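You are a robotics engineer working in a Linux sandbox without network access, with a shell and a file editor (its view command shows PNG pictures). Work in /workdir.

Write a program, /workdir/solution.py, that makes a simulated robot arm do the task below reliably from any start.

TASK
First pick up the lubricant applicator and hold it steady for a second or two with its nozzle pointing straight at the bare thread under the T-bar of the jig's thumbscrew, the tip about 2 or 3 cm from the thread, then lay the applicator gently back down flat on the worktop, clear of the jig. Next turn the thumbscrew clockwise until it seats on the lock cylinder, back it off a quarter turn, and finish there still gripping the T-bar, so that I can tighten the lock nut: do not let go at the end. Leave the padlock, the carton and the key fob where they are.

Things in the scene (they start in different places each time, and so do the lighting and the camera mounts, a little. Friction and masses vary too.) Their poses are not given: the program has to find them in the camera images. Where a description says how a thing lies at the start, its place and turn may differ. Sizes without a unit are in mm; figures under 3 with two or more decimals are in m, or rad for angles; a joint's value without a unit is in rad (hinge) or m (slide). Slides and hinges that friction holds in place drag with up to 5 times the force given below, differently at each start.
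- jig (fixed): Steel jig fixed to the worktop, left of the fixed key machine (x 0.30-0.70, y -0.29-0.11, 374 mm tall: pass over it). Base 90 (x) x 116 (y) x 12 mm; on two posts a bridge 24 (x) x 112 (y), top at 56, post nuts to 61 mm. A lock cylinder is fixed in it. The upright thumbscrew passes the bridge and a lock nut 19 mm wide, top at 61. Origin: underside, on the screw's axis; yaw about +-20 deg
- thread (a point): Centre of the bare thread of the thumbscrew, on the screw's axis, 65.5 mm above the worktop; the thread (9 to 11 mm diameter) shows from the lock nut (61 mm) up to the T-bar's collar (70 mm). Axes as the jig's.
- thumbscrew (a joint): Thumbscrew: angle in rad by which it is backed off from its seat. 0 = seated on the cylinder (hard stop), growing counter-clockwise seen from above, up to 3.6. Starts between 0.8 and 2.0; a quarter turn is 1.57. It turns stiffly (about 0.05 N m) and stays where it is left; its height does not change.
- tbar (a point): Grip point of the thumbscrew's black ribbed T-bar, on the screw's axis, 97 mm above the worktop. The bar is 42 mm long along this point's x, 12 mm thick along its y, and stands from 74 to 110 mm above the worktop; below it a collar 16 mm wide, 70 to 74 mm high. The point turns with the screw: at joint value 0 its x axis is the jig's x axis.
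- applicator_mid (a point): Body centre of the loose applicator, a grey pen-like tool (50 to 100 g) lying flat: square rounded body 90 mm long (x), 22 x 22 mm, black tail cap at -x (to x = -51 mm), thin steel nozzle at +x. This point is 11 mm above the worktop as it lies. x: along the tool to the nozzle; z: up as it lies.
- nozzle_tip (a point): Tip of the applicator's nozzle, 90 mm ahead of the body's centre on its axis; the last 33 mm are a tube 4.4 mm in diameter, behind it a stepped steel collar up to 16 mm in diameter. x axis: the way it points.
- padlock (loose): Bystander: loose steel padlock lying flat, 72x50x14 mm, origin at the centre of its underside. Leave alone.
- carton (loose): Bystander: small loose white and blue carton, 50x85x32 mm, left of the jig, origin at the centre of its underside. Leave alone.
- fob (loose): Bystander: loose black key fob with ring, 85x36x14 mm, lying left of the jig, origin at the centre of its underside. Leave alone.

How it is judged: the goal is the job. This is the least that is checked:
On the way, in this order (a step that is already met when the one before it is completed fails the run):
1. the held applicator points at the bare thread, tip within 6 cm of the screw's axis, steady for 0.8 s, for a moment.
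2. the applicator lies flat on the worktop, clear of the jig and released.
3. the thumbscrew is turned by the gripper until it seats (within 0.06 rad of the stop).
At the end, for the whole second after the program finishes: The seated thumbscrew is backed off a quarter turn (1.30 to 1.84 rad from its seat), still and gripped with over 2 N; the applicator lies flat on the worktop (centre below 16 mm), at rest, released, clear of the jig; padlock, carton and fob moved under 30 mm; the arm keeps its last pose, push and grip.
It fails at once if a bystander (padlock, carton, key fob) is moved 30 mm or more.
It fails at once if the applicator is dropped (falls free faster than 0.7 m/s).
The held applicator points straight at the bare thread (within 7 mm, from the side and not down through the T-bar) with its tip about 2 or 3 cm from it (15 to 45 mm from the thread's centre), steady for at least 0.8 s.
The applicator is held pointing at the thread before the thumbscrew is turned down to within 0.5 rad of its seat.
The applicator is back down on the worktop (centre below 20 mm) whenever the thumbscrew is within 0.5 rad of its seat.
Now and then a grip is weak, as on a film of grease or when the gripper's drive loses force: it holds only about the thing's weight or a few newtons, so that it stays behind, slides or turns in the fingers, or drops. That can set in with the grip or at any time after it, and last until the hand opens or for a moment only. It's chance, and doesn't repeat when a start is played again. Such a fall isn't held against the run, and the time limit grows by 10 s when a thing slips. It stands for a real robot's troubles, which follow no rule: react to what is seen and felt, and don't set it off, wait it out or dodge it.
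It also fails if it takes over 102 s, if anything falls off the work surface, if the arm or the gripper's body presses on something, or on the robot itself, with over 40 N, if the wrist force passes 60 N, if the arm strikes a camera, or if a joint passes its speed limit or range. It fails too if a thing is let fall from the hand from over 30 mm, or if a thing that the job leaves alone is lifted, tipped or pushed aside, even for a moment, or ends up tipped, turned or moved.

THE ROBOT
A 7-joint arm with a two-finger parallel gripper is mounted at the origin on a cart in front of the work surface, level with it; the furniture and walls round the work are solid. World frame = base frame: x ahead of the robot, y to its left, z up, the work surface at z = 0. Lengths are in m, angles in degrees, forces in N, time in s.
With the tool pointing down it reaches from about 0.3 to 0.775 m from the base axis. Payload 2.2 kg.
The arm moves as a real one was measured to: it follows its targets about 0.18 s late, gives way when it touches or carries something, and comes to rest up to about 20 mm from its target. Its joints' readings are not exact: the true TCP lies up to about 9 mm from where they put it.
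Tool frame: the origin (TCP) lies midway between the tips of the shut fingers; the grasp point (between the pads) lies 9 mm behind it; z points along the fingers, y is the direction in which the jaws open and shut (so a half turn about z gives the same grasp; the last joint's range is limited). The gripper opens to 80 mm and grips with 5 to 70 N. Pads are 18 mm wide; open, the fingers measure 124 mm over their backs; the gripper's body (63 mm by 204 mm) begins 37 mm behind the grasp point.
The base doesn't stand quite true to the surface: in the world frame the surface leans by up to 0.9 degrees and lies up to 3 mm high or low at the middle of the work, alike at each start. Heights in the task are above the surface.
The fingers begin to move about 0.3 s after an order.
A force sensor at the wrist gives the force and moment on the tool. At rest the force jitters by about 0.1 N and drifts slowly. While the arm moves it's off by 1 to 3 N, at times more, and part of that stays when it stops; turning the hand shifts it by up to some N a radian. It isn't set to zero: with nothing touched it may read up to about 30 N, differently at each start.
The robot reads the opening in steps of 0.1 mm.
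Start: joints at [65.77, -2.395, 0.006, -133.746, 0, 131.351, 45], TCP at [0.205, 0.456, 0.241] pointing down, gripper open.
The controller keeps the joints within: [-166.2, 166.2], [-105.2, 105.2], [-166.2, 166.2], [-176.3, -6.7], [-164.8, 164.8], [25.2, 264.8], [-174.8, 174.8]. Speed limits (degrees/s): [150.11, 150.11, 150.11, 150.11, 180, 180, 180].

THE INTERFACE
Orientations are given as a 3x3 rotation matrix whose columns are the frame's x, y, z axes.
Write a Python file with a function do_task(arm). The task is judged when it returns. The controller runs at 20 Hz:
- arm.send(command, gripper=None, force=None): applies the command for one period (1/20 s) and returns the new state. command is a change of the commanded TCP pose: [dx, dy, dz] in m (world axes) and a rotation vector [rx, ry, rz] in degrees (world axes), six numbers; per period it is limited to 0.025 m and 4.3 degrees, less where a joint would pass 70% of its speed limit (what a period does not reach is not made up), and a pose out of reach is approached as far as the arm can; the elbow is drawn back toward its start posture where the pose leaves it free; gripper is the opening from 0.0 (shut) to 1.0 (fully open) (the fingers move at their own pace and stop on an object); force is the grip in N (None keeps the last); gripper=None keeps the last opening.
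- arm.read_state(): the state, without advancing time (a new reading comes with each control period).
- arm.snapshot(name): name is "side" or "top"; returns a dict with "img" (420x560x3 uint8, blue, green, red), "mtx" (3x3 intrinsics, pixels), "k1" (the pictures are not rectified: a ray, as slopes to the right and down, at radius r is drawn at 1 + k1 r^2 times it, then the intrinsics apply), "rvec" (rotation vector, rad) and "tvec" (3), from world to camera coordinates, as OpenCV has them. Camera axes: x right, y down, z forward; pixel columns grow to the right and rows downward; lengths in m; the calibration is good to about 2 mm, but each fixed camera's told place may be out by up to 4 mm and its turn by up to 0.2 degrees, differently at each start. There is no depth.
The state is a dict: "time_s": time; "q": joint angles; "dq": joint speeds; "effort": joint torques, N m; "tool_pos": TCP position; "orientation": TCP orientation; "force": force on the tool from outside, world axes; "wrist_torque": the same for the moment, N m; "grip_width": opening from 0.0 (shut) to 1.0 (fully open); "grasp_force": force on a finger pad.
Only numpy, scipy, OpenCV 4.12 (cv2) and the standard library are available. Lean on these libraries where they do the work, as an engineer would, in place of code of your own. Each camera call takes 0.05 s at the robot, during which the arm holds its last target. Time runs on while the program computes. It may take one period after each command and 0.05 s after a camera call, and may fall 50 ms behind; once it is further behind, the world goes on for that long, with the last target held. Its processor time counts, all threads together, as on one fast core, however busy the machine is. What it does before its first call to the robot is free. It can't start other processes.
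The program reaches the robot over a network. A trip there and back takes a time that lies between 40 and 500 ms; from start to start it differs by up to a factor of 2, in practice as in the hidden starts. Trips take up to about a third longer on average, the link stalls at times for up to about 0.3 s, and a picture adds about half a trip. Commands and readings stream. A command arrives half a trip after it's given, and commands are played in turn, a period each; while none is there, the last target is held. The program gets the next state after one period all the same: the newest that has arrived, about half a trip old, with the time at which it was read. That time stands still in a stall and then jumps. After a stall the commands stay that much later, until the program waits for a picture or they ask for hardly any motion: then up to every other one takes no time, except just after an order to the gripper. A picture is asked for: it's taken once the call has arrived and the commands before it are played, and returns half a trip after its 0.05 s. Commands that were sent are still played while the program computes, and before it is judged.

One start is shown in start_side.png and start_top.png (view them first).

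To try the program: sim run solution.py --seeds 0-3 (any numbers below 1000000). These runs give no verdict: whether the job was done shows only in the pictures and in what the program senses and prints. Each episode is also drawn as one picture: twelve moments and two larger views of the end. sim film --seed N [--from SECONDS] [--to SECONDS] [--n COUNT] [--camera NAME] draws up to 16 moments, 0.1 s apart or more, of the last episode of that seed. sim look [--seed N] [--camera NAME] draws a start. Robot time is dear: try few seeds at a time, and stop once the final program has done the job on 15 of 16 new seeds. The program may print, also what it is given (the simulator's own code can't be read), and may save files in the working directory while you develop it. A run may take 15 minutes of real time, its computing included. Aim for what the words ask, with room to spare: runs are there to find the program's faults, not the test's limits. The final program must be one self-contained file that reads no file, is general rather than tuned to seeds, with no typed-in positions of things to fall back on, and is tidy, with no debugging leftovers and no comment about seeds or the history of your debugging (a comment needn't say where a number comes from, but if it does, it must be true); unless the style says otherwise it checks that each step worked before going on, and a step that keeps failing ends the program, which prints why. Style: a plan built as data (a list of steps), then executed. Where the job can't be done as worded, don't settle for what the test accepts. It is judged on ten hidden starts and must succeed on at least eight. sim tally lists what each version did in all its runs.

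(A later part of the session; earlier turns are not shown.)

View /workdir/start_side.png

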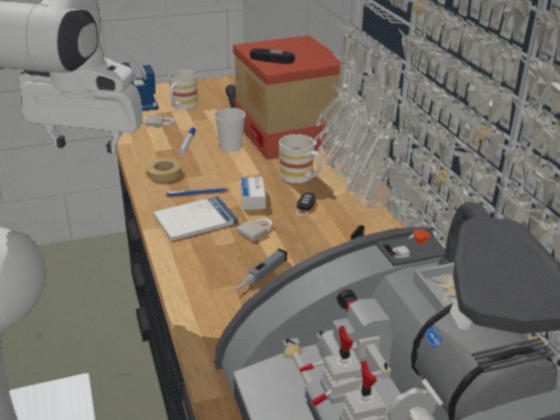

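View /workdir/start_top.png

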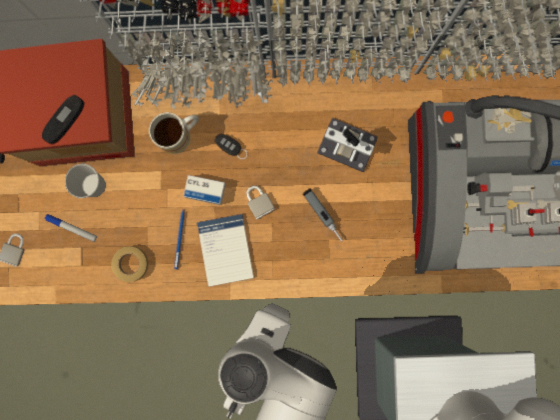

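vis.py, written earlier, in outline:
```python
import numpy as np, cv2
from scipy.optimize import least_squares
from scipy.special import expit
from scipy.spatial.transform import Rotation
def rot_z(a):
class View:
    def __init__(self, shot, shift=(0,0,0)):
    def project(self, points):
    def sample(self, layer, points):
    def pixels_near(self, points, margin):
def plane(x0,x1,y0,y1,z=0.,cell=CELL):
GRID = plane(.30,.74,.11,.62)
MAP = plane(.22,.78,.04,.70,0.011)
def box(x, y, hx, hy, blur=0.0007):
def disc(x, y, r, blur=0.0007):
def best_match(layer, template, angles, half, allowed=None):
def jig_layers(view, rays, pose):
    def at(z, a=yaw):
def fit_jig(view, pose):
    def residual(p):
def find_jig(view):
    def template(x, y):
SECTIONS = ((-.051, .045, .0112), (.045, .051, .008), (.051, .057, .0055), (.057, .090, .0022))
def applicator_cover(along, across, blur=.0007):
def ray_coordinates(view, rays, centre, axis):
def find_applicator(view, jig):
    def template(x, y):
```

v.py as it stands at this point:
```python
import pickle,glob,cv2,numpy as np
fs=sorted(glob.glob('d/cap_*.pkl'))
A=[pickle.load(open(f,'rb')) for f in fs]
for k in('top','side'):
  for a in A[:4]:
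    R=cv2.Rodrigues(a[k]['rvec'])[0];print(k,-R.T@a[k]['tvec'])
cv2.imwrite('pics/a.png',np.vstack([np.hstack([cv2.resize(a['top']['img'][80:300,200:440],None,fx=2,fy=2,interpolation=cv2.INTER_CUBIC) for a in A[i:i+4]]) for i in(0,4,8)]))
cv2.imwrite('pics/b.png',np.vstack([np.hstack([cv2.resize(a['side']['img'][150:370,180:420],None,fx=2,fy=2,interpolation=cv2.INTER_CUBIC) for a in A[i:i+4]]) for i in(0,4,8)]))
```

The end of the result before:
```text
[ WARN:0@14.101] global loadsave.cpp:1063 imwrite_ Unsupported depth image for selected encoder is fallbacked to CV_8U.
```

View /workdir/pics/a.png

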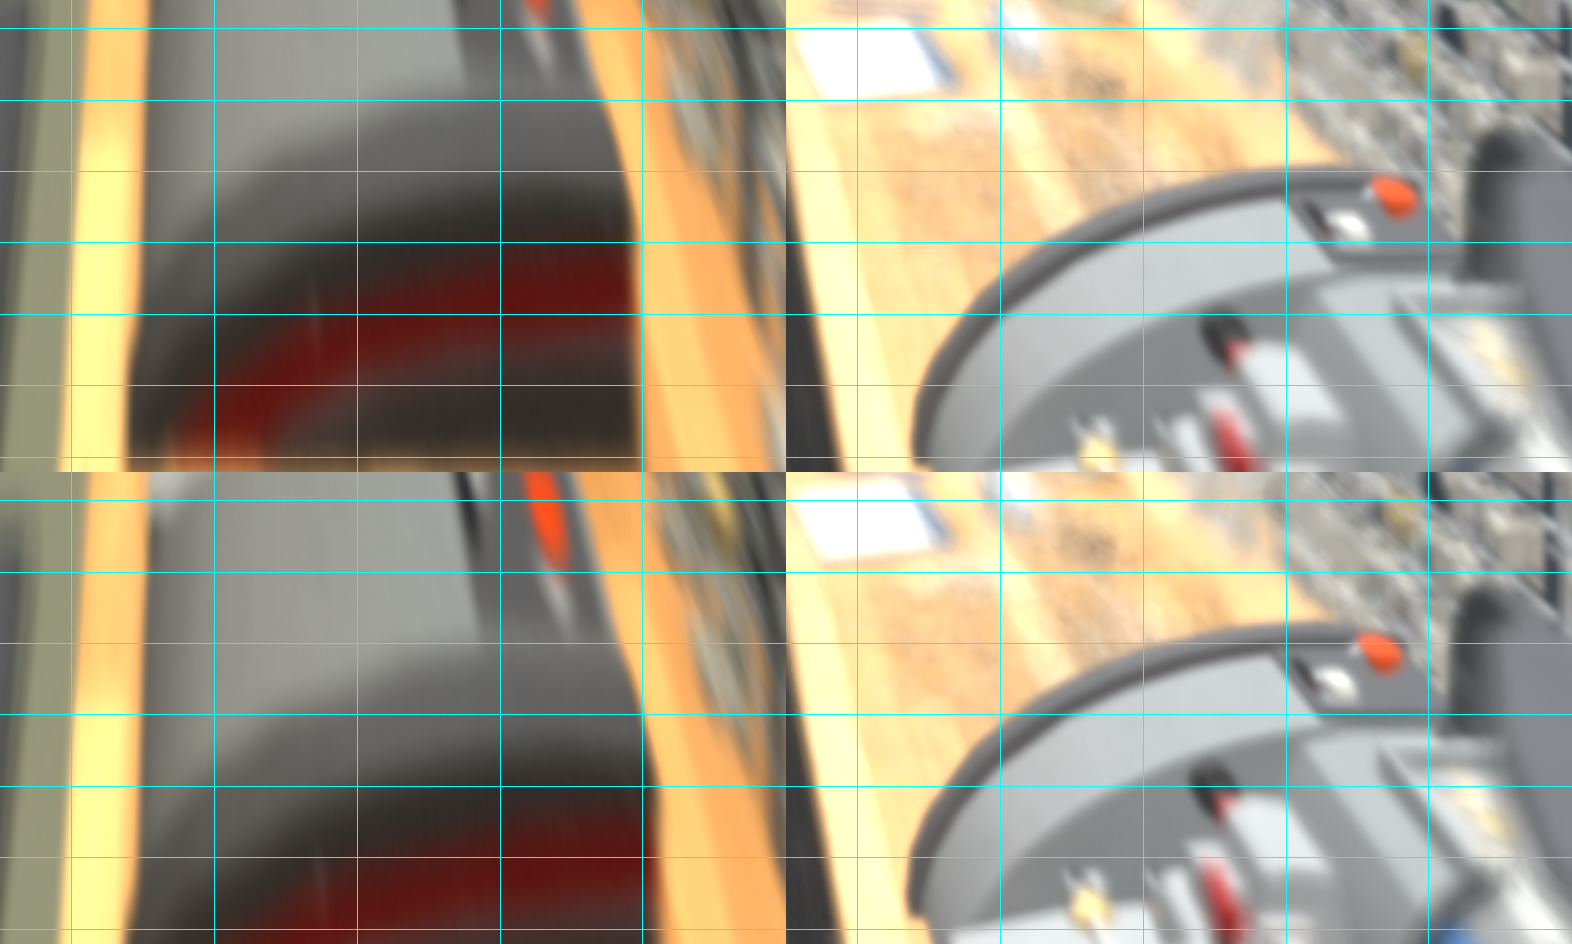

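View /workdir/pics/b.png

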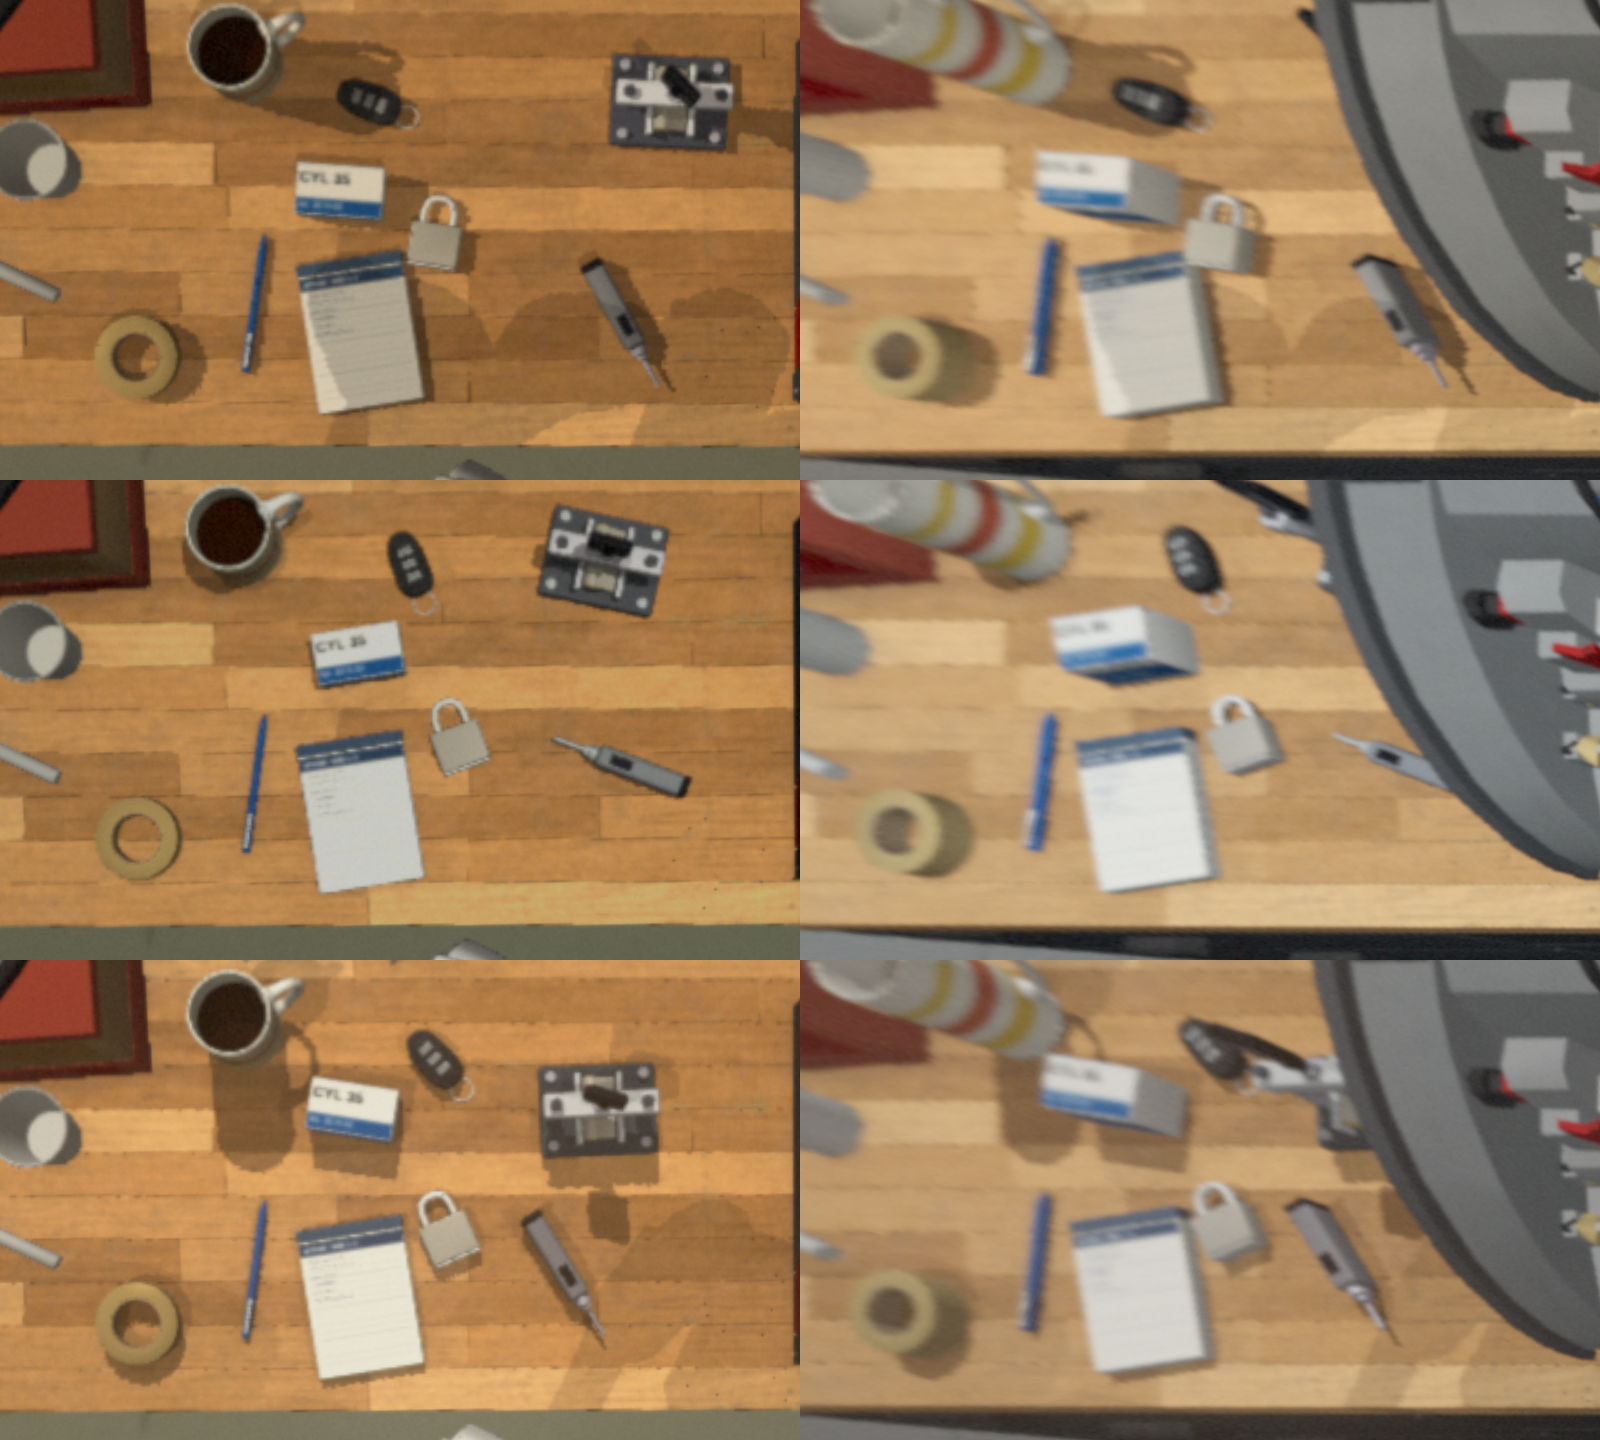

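```bash
cd /workdir; cat > t3.py <<'E'
from vis import *
import pickle,glob,time
R=pickle.load(open('d/R.pkl','rb'))
def register(top,side,y0=.2,y1=.72,x0=.31,x1=.68):
    grid=plane(x0,x1,y0,y1)
    clear=np.maximum(top.sample(top.grey,grid),side.sample(side.grey,grid))<.3
    clear=cv2.erode(clear.astype(np.uint8),np.ones((9,11),np.uint8)).astype(np.float32)
    def texture(view,shift):
        t=np.log(view.sample(view.light,grid+np.r_[shift,0]))
        mean=lambda s: cv2.GaussianBlur(t*clear,(0,0),s)/(cv2.GaussianBlur(clear,(0,0),s)+1e-6)
        return (mean(1.2)-mean(6))[clear>0]
    ref=texture(top,[0,0])
    def res(p):
        t=texture(side,p[:2]*.001-.1); return t*p[2]-ref
    fit=least_squares(res,[100,100,1.],diff_step=.005,loss='soft_l1',f_scale=.02,xtol=1e-4)
    J=fit.jac
    return fit.x[:2]*.001-.1,np.sqrt(np.diag(np.linalg.inv(J.T@J)))[:2]*np.std(fit.fun)*4,fit.x[2]
if __name__=='__main__':
  D=[]
  for f in R:
    a=pickle.load(open(f,'rb'));top,side=View(a['top']),View(a['side']);t=time.process_time()
    s,sd,g=register(top,side);t=time.process_time()-t
    s1=register(top,side,.2,.47)[0];s2=register(top,side,.47,.8)[0]
    p=R[f][1];ax=rot_z(p[2])[:,0];c=np.r_[p[:2],.011]
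    sv=View(a['side'],np.r_[-s,0])
    px,rays=sv.pixels_near([c+.05*ax,c+.09*ax],6)
    def r(q):
        al,ac=ray_coordinates(sv,rays,c+[0,0,q[0]],ax);return applicator_cover(al,ac)-sv.grey[px]
    fit=least_squares(r,[0],x_scale=.001,loss='soft_l1',f_scale=.2)
    ok=np.std(fit.fun)<.2 and abs(np.cos(p[2]+.3))>.6 and sv.grey[px].mean()<.4
    print(f[6:13],(s*1e3).round(1),sd.round(1),'%.2f'%g,(s1*1e3).round(1),(s2*1e3).round(1),'%.2f'%t,('dz %.1f'%(fit.x[0]*1e3),p[:2].round(2)) if ok else '')
    D.append(np.r_[s,s1-s2])
  print(np.mean(D,0)*1e3,np.std(D,0)*1e3)
E
python3 t3.py
```

```text
3681833 [-3.7  3.2] [0.1 0.2] 1.20 [-3.6  0.9] [-2.9 10.7] 1.28 ('dz -3.1', array([0.43, 0.28]))
3723223 [-0.2  5.2] [0.1 0.3] 1.29 [-1.  3.] [ 2.9 13.3] 0.47 
3770537 [ 5.9 10.9] [0.3 0.5] 1.09 [4.8 6. ] [ 7.6 15.2] 0.87 ('dz -2.8', array([0.44, 0.34]))
3788792 [ 2.  10.5] [0.1 0.3] 1.08 [1.7 6.2] [ 3.  -6.9] 0.88 
3806885 [-8.5 -7.5] [0.1 0.3] 1.15 [-8.5 -8.6] [-7.9 -3.6] 1.53 ('dz -2.3', array([0.4 , 0.41]))
3826188 [3.5 6.1] [0.1 0.3] 0.92 [3.  4.8] [ 6.  16.6] 0.60 
3831402 [-5.1 -1.4] [0.1 0.2] 1.27 [-4.8 -3.3] [-5.3  7.7] 0.71 
3868601 [-4.5  1.4] [0.2 0.5] 1.21 [-4.7 -0.9] [-3.  12.6] 0.95 
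3919972 [ 1.6 -0.5] [0.1 0.3] 1.20 [ 1.5 -1.9] [1.9 1.3] 0.83 
3926692 [-9.9 -5.1] [0.1 0.3] 1.23 [-10.   -7.7] [-9.2 -0.2] 1.69 
3954957 [-0.6 -4.7] [0.1 0.3] 1.08 [-0.7 -6.3] [-0.1  0.9] 0.34 
3957096 [-0.8  7. ] [0.5 0.9] 0.70 [-0.8  3.1] [-0.4 16.3] 1.12 
3967757 [-1.8 -3.9] [0.1 0.2] 1.27 [-2.1 -5.7] [-0.2  1.9] 0.73 
3968975 [5.2 5.3] [0.1 0.3] 1.23 [4.5 3.1] [ 6.5 10.8] 1.37 
3980773 [2.3 0.3] [0.2 0.4] 1.16 [ 1.9 -0.6] [3.5 5.6] 1.12 
3985675 [-0.4  7. ] [0.4 0.9] 0.70 [-0.2  3.8] [-0.2 12.2] 1.35 ('dz -3.1', array([0.47, 0.38]))
3999340 [ 0.3 -0.8] [0.5 1.1] 0.55 [ 0.3 -3.8] [1.7 9.4] 0.52 
3999448 [-1.8 -2. ] [0.1 0.3] 1.29 [-1.9 -3.8] [-1.4  3.7] 0.94 ('dz -1.1', array([0.49, 0.26]))
4004371 [7.1 9.6] [0.1 0.3] 1.44 [6.8 5.2] [ 7.9 12.8] 0.99 ('dz -2.9', array([0.5 , 0.27]))
4015489 [ 1.1 -5.9] [0.1 0.2] 1.28 [ 1.2 -7.1] [1.3 2.7] 0.85 
4020213 [-4.8 -7.2] [2.5 4.5] -0.18 [11.4 10.2] [3.1 4.5] 1.40 ('dz 21.0', array([0.5 , 0.38]))
4043652 [2.7 2.8] [0.2 0.6] 1.19 [2.3 1. ] [ 5.4 15.4] 0.97 
4050538 [ 4.9 -6.7] [0.1 0.2] 1.32 [ 4.5 -8.1] [ 6.2 -0.4] 1.33 ('dz -3.1', array([0.53, 0.32]))
4067746 [2.4 2.1] [0.1 0.3] 1.13 [ 2.5 -1.1] [ 3.2 10.6] 0.99 
4074435 [ 2.1 -4.5] [0.1 0.3] 1.13 [ 2.1 -5.7] [2.4 0.8] 0.89 
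4085473 [4.3 5.6] [0.1 0.2] 1.09 [3.9 4.1] [ 5.7 12.3] 0.98 
4093185 [ 2.2 -0.9] [0.1 0.3] 1.10 [ 2.  -2.6] [2.2 7.4] 1.27 
4096316 [-0.   5.4] [0.2 0.4] 1.04 [-0.2  2.6] [ 1.  21.5] 0.94 
4107485 [4.5 2.6] [0.1 0.3] 1.23 [ 4.1 -0.3] [ 6.7 12.4] 1.36 
4108584 [ 1.3 -2.9] [0.1 0.2] 1.34 [ 1.2 -2.9] [2.3 5.1] 0.89 ('dz -0.1', array([0.4 , 0.35]))
4111684 [-1.8 -4.8] [0.1 0.2] 1.09 [-1.9 -5.3] [-0.8  5. ] 0.97 ('dz -0.5', array([0.41, 0.3 ]))
4135533 [-9.3  5.1] [0.4 0.9] 0.86 [-9.1  2.1] [-9.1 12.4] 2.35 
4137656 [-0.1 -2.3] [0.1 0.3] 0.90 [-0.8 -3.6] [0.7 5.5] 0.62 
4138322 [-4.8  1.2] [0.1 0.2] 1.37 [-4.9 -0.7] [-4.   7.5] 1.10 
4140222 [ 4.8 -6. ] [0.1 0.2] 1.11 [ 4.2 -6.9] [6.8 0.8] 1.39 
4156861 [-0.3 -5.1] [0.1 0.2] 1.13 [-0.5 -7.4] [ 0.2 -1.3] 0.62 
4160214 [5.  7.3] [0.5 1.3] 0.41 [4.5 2.1] [ 6.1 15.9] 0.86 
4177660 [ 0.8 -9.9] [0.2 0.3] 0.97 [ 0.7 -8.8] [ 1.4 -6.7] 0.87 
4178451 [-1.7  8.4] [0.2 0.4] 1.36 [-2.1  4.5] [-0.3 14.4] 0.79 
4188421 [-0.6 -8.1] [0.1 0.2] 1.18 [-0.9 -9.1] [ 0. -0.] 0.50 
4190737 [ 0.9 -0.4] [0.2 0.5] 1.18 [ 0.7 -1.2] [1.6 8.7] 0.38 
4191743 [-3.3  1.8] [0.1 0.2] 1.28 [-3.5  0.6] [-2.3 12.4] 0.75 
4195650 [-1.8  1. ] [0.3 0.7] 0.89 [-1.9 -2.1] [-1.5  5.8] 0.90 
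4206149 [-2.8  1.1] [0.1 0.2] 1.30 [-3.1  0.6] [-0.8 15.7] 0.73 
[-0.08969686  0.4561795  -1.02859603 -8.63932563] [3.90811339 5.41653917 1.70825003 5.08013569]
```

```bash
cd /workdir; cat vis.py > e1.py; cat >> e1.py <<'E'
import pickle
def down(yaw): return rot_z(yaw)@np.diag([1.,-1,-1])
class Hand:
    def __init__(s,arm):
        s.arm=arm;s.st=arm.read_state();s.p=s.st['tool_pos'].copy();s.R=s.st['orientation'].copy();s.log=[];s.tag=''
    def step(s,p,R,g=None,f=None):
        s.st=s.arm.send(np.r_[p-s.p,Rotation.from_matrix(R@s.R.T).as_rotvec(degrees=True)],g,f);s.p=p.copy();s.R=R.copy();s.log.append((s.tag,s.p,s.R,s.st))
    def move(s,p,R,v=.2,w=1.):
        p=np.array(p,float);p0,R0=s.p,s.R;rv=Rotation.from_matrix(R@R0.T).as_rotvec()
        n=int(max(np.linalg.norm(p-p0)/v,np.linalg.norm(rv)/w,.3)*1.5*20)
        for i in range(1,n+1):
            u=(1-np.cos(np.pi*i/n))/2;s.step(p0+(p-p0)*u,Rotation.from_rotvec(rv*u).as_matrix()@R0)
    def wait(s,t,g=None,f=None):
        for i in range(int(t*20)): s.step(s.p,s.R,g,f);g=f=None
def do_task(arm):
    h=Hand(arm);shots=[]
    h.wait(.2,0.,20)
    for k,(x,y) in enumerate([(.38,.36),(.36,.22),(.51,.20),(.48,.30)]):
        h.tag='move';h.move([x,y,.16 if k==0 else .05],down(0 if k!=2 else np.pi/2));h.move([x,y,.04],h.R);h.tag='wait';h.wait(1.5)
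        h.tag='touch';f0=h.st['force'].copy()
        while h.st['force'][2]-f0[2]<6 and h.p[2]>-.05: h.step(h.p-[0,0,.001],h.R)
        h.wait(.8);print(x,y,h.st['tool_pos'],h.st['force']-f0)
        h.tag='up';h.move([x,y,.05],h.R)
        if k==1: h.move(h.p,down(np.pi/2))
    h.tag='steps';h.wait(1)
    for d in np.eye(3):
        for sg in(1,-1):
            for i in range(40): h.step(h.p+d*sg*.0004,h.R)
    pickle.dump(h.log,open('/workdir/d/e1.pkl','wb'))
E
sim run e1.py --seeds 27
cat > pl.py <<'E'
import numpy as np,cv2
def plot(rows,fn,W=1800,H=210):
    im=np.full((H*len(rows),W,3),255,'u1')
    for k,(name,Y) in enumerate(rows):
        Y=np.array(Y,float).reshape(len(Y),-1);lo,hi=Y.min(),Y.max()+1e-9
        cv2.line(im,(0,k*H),(W,k*H),(0,0,0))
        for t in range(0,len(Y),20): x=int(t*W/len(Y));cv2.line(im,(x,k*H),(x,k*H+H),(200,200,200) if t%100==0 else (238,238,238))
        if lo<0<hi: y=int(k*H+H-5-(0-lo)/(hi-lo)*(H-10));cv2.line(im,(0,y),(W,y),(150,150,150))
        for j in range(Y.shape[1]): cv2.polylines(im,[np.c_[np.arange(len(Y))*W/len(Y),k*H+H-5-(Y[:,j]-lo)/(hi-lo)*(H-10)].astype('i4')],False,[(0,0,255),(0,150,0),(255,0,0),(0,0,0)][j%4],1,16)
        cv2.putText(im,'%s  %.3f .. %.3f'%(name,lo,hi),(5,k*H+18),0,.6,(0,0,0))
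    cv2.imwrite(fn,im)
if __name__=='__main__':
    import pickle,sys
    from scipy.spatial.transform import Rotation
    L=pickle.load(open(sys.argv[1],'rb'))
    if len(sys.argv)>2: L=[l for l in L if float(sys.argv[2])<=l[3]['time_s']<=float(sys.argv[3])]
    plot([('pos',[l[3]['tool_pos'] for l in L]),('pos-cmd mm',[np.clip(1e3*(l[3]['tool_pos']-l[1]),-25,25) for l in L]),('rot-cmd deg',[np.clip(Rotation.from_matrix(l[3]['orientation']@l[2].T).as_rotvec(degrees=True),-8,8) for l in L]),('F',[l[3]['force']-L[0][3]['force'] for l in L]),('M',[l[3]['wrist_torque']-L[0][3]['wrist_torque'] for l in L]),('w,gf',[(l[3]['grip_width']*80,l[3]['grasp_force']) for l in L])],'pics/a.png')
E
python3 pl.py d/e1.pkl
```

View /workdir/pics/a.png

```text
seed 27: ran (45.84 s)
  peaks (forces smoothed over 0.04 s; joint_speed as a share of its limit): {'wrist_N': 14.53, 'joint_speed': 0.34}
  printed:
    0.38 0.36 [0.3750564  0.35611008 0.00305336] [-3.98663323 -3.67407674 11.85083158]
    0.36 0.22 [0.35407135 0.21865477 0.00103786] [-4.92609417 -3.18203249 11.31489944]
    0.51 0.2 [0.50343366 0.19936858 0.00409503] [-3.27317447 -1.32814899  7.85024361]
    0.48 0.3 [0.4755414  0.29763924 0.02589999] [-3.52138023 -2.61356162 13.1646319 ]
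seed 27 drawn, picture: /workdir/pics/film_45_27.png
1 run
```

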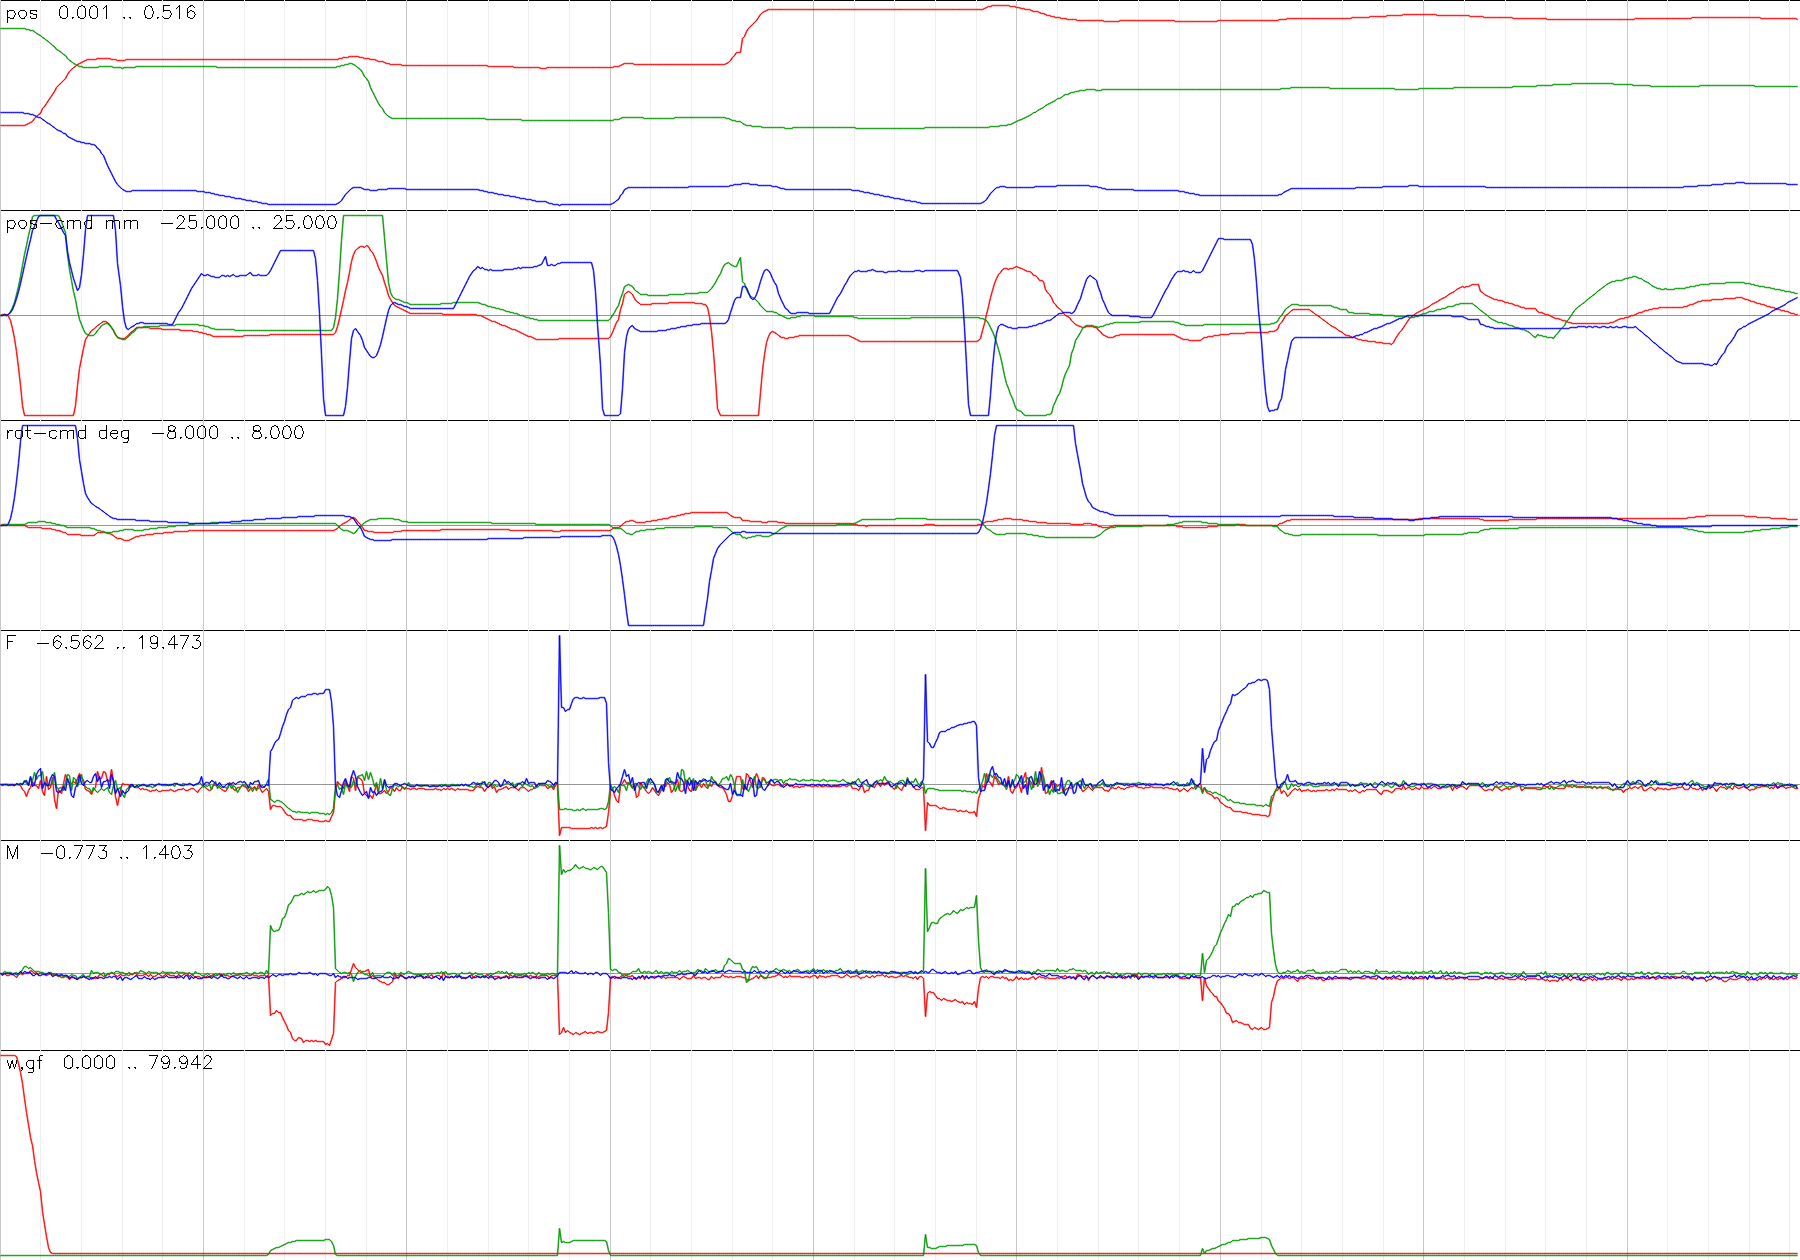

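```bash
cd /workdir; cat > kin.py <<'E'
import numpy as np
from scipy.spatial.transform import Rotation
DH=[(0,.333,0),(0,0,-90),(0,.316,90),(.0825,0,90),(-.0825,.384,-90),(0,0,90),(.088,0,90)]
def fk(q,L=.2194):
    R=np.eye(3);p=np.zeros(3);Z=[];O=[]
    for (a,d,al),t in zip(DH,q):
        p=p+R[:,0]*a;R=R@Rotation.from_euler('XZ',[np.radians(al),t]).as_matrix();p=p+R[:,2]*d;Z.append(R[:,2]);O.append(p)
    p=p+R[:,2]*L;R=R@Rotation.from_euler('Z',-np.pi/4).as_matrix()
    Z=np.array(Z);return p,R,np.vstack([np.cross(Z,p-np.array(O)).T,Z.T])
E
cat > t4.py <<'E'
from kin import *;from pl import plot;import pickle
L=pickle.load(open('d/e1.pkl','rb'))
for i in(0,200,400):
  p,R,J=fk(np.radians(L[i][3]['q']));print(p-L[i][3]['tool_pos'],Rotation.from_matrix(R@L[i][3]['orientation'].T).as_rotvec(),L[i][3]['q'].round(1))
E=[];D=6
q0=np.radians(L[0][3]['q'])
for i in range(D,len(L)):
  s=L[i][3];q=np.radians(s['q']);p,R,J=fk(q)
  e=np.r_[L[i-D][1]-s['tool_pos'],Rotation.from_matrix(L[i-D][2]@s['orientation'].T).as_rotvec()]
  E.append(np.degrees(np.linalg.pinv(J)@e))
E=np.clip(E,-1.2,1.2);dq=np.clip([l[3]['dq'] for l in L[D:]],-2,2)/4
plot([('j%d'%(j+1),np.c_[E[:,j],dq[:,j]]) for j in range(7)],'pics/a.png',H=190)
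t=np.array([l[3]['time_s'] for l in L]);print(t[:30],np.unique(np.diff(t).round(3),return_counts=True))
E
python3 t4.py
```

View /workdir/pics/a.png

View /workdir/pics/film_45_27.png

```text
[-5.07046390e-07 -1.12896743e-06 -1.99996171e-04] [2.93251886e-09 6.52941819e-09 1.15668443e-06] [  65.8   -2.     0.  -133.7   -0.   131.4   45. ]
[-8.87425396e-07 -1.46455810e-06 -1.99992669e-04] [5.13245271e-09 8.47031853e-09 1.15666418e-06] [  34.4   15.8   -2.2 -150.3    1.5  165.6   76.9]
[ 7.85739555e-08  4.78103998e-07 -1.99999413e-04] [-4.54436507e-10 -2.76513138e-09  1.15670318e-06] [  16.3   27.8    4.7 -127.7   -5.   155.4  -19.3]
[0.     0.0333 0.0917 0.1417 0.1583 0.2083 0.2667 0.3083 0.3917 0.4333
 0.475  0.525  0.5833 0.6417 0.6917 0.7417 0.775  0.8333 0.8833 0.925
 0.9583 1.0417 1.0917 1.1417 1.1917 1.2417 1.2917 1.3333 1.3917 1.4333] (array([0.   , 0.008, 0.017, 0.025, 0.033, 0.042, 0.05 , 0.058, 0.067,
       0.075, 0.083, 0.092, 0.142, 0.167, 0.175, 0.208, 0.217, 0.258,
       0.267]), array([ 21,   7,   7,  29,  80, 155, 346, 127,  41,  35,  16,  11,   2,
         1,   2,   1,   1,   1,   1]))
```

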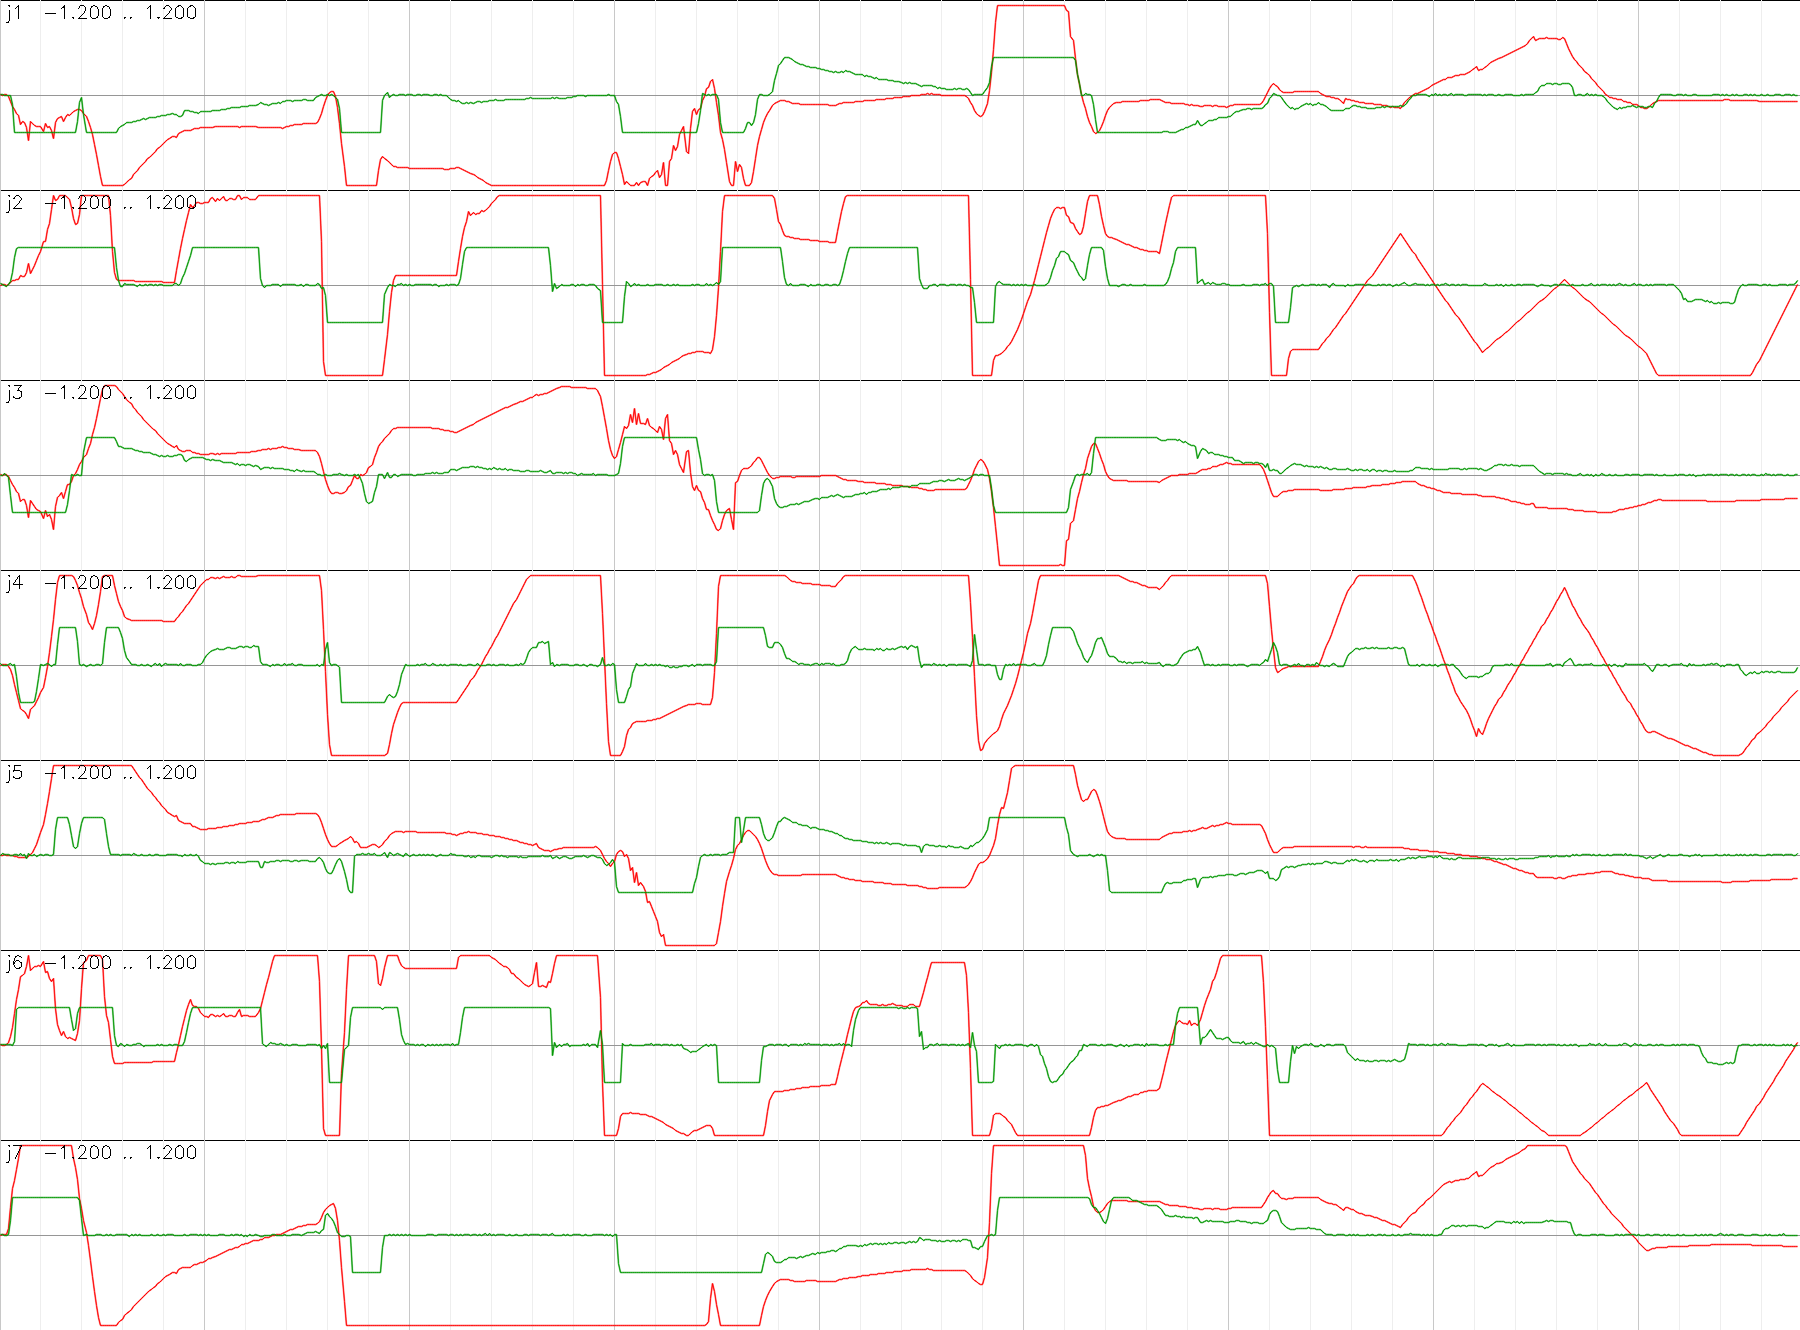

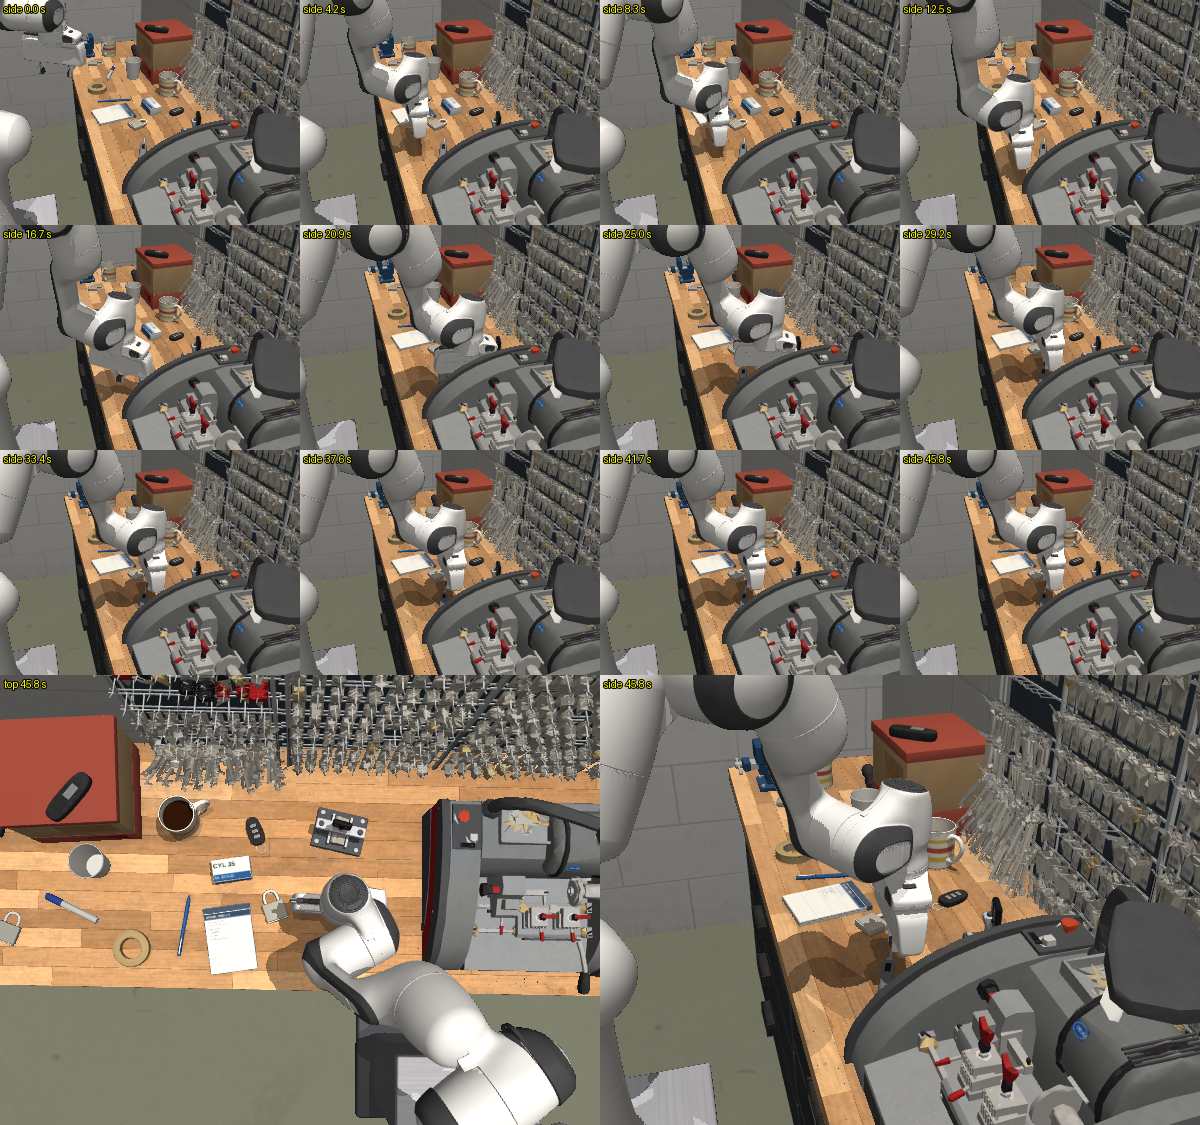

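```bash
cd /workdir; cat > t5.py <<'E'
from vis import *
import pickle
from multiprocessing import Pool
R=pickle.load(open('d/R.pkl','rb'))
def one(f):
    cv2.setNumThreads(1)
    a=pickle.load(open(f,'rb'));top,side=View(a['top']),View(a['side'])
    grid=plane(.31,.72,.18,.80)
    clear=np.maximum(top.sample(top.grey,grid),side.sample(side.grey,grid))<.3
    clear&=~((grid[...,1]>.62)&(grid[...,0]>.6))&(np.hypot(grid[...,0]-.385,grid[...,1]-.77)>.08)
    clear=cv2.erode(clear.astype(np.uint8),np.ones((11,15),np.uint8)).astype(np.float32)
    den={s:cv2.GaussianBlur(clear,(0,0),s)+1e-6 for s in(1.2,6)}
    def texture(view,g):
        t=np.log(view.sample(view.light,g))
        mean=lambda s: cv2.GaussianBlur(t*clear,(0,0),s)/den[s]
        return (mean(1.2)-mean(6))[clear>0]
    def res(p):
        p=p-100
        g=grid.copy();g[...,2]=((g[...,0]-.45)*p[2]+(g[...,1]-.35)*p[3])*.005
        return texture(side,g+np.r_[p[:2]*.001,0])*1.2-texture(top,g)
    fit=least_squares(res,[100,100,100,100.],diff_step=.004,loss='soft_l1',f_scale=.02,xtol=1e-4)
    return (fit.x-100)*[1,1,5,5]
D=np.array(Pool(4).map(one,list(R)));np.set_printoptions(suppress=True);print(D.round(1)[:15]);print(np.median(D,0),D.mean(0),D.std(0))
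E
OMP_NUM_THREADS=1 python3 t5.py
```

```text
[[ -4.1   2.2  16.5   5.3]
 [ -0.9   2.4   8.8  10.5]
 [  5.1   6.9  15.3  10.6]
 [  1.5   7.6  15.8   7.2]
 [ -9.   -9.7   3.9   1.3]
 [  3.3   4.8  12.    8.1]
 [ -5.3  -1.8  12.7  -0.9]
 [ -4.7   0.8  15.3   4.2]
 [  1.5  -1.1   6.7   0.7]
 [-10.3  -7.4   9.3  -1.2]
 [ -0.8  -4.8   9.6   0.9]
 [ -1.1   8.1  24.7  -2.7]
 [ -2.   -5.7   7.5   4. ]
 [  4.5   3.5  13.7   5.4]
 [  2.2  -0.4  18.7  -2.1]]
[-0.1370711  -0.18585619 12.37769932  3.65891477] [-0.04798818 -0.55787601 13.49045832  3.72151475] [4.22799684 5.40333339 5.44267911 3.80828967]
```

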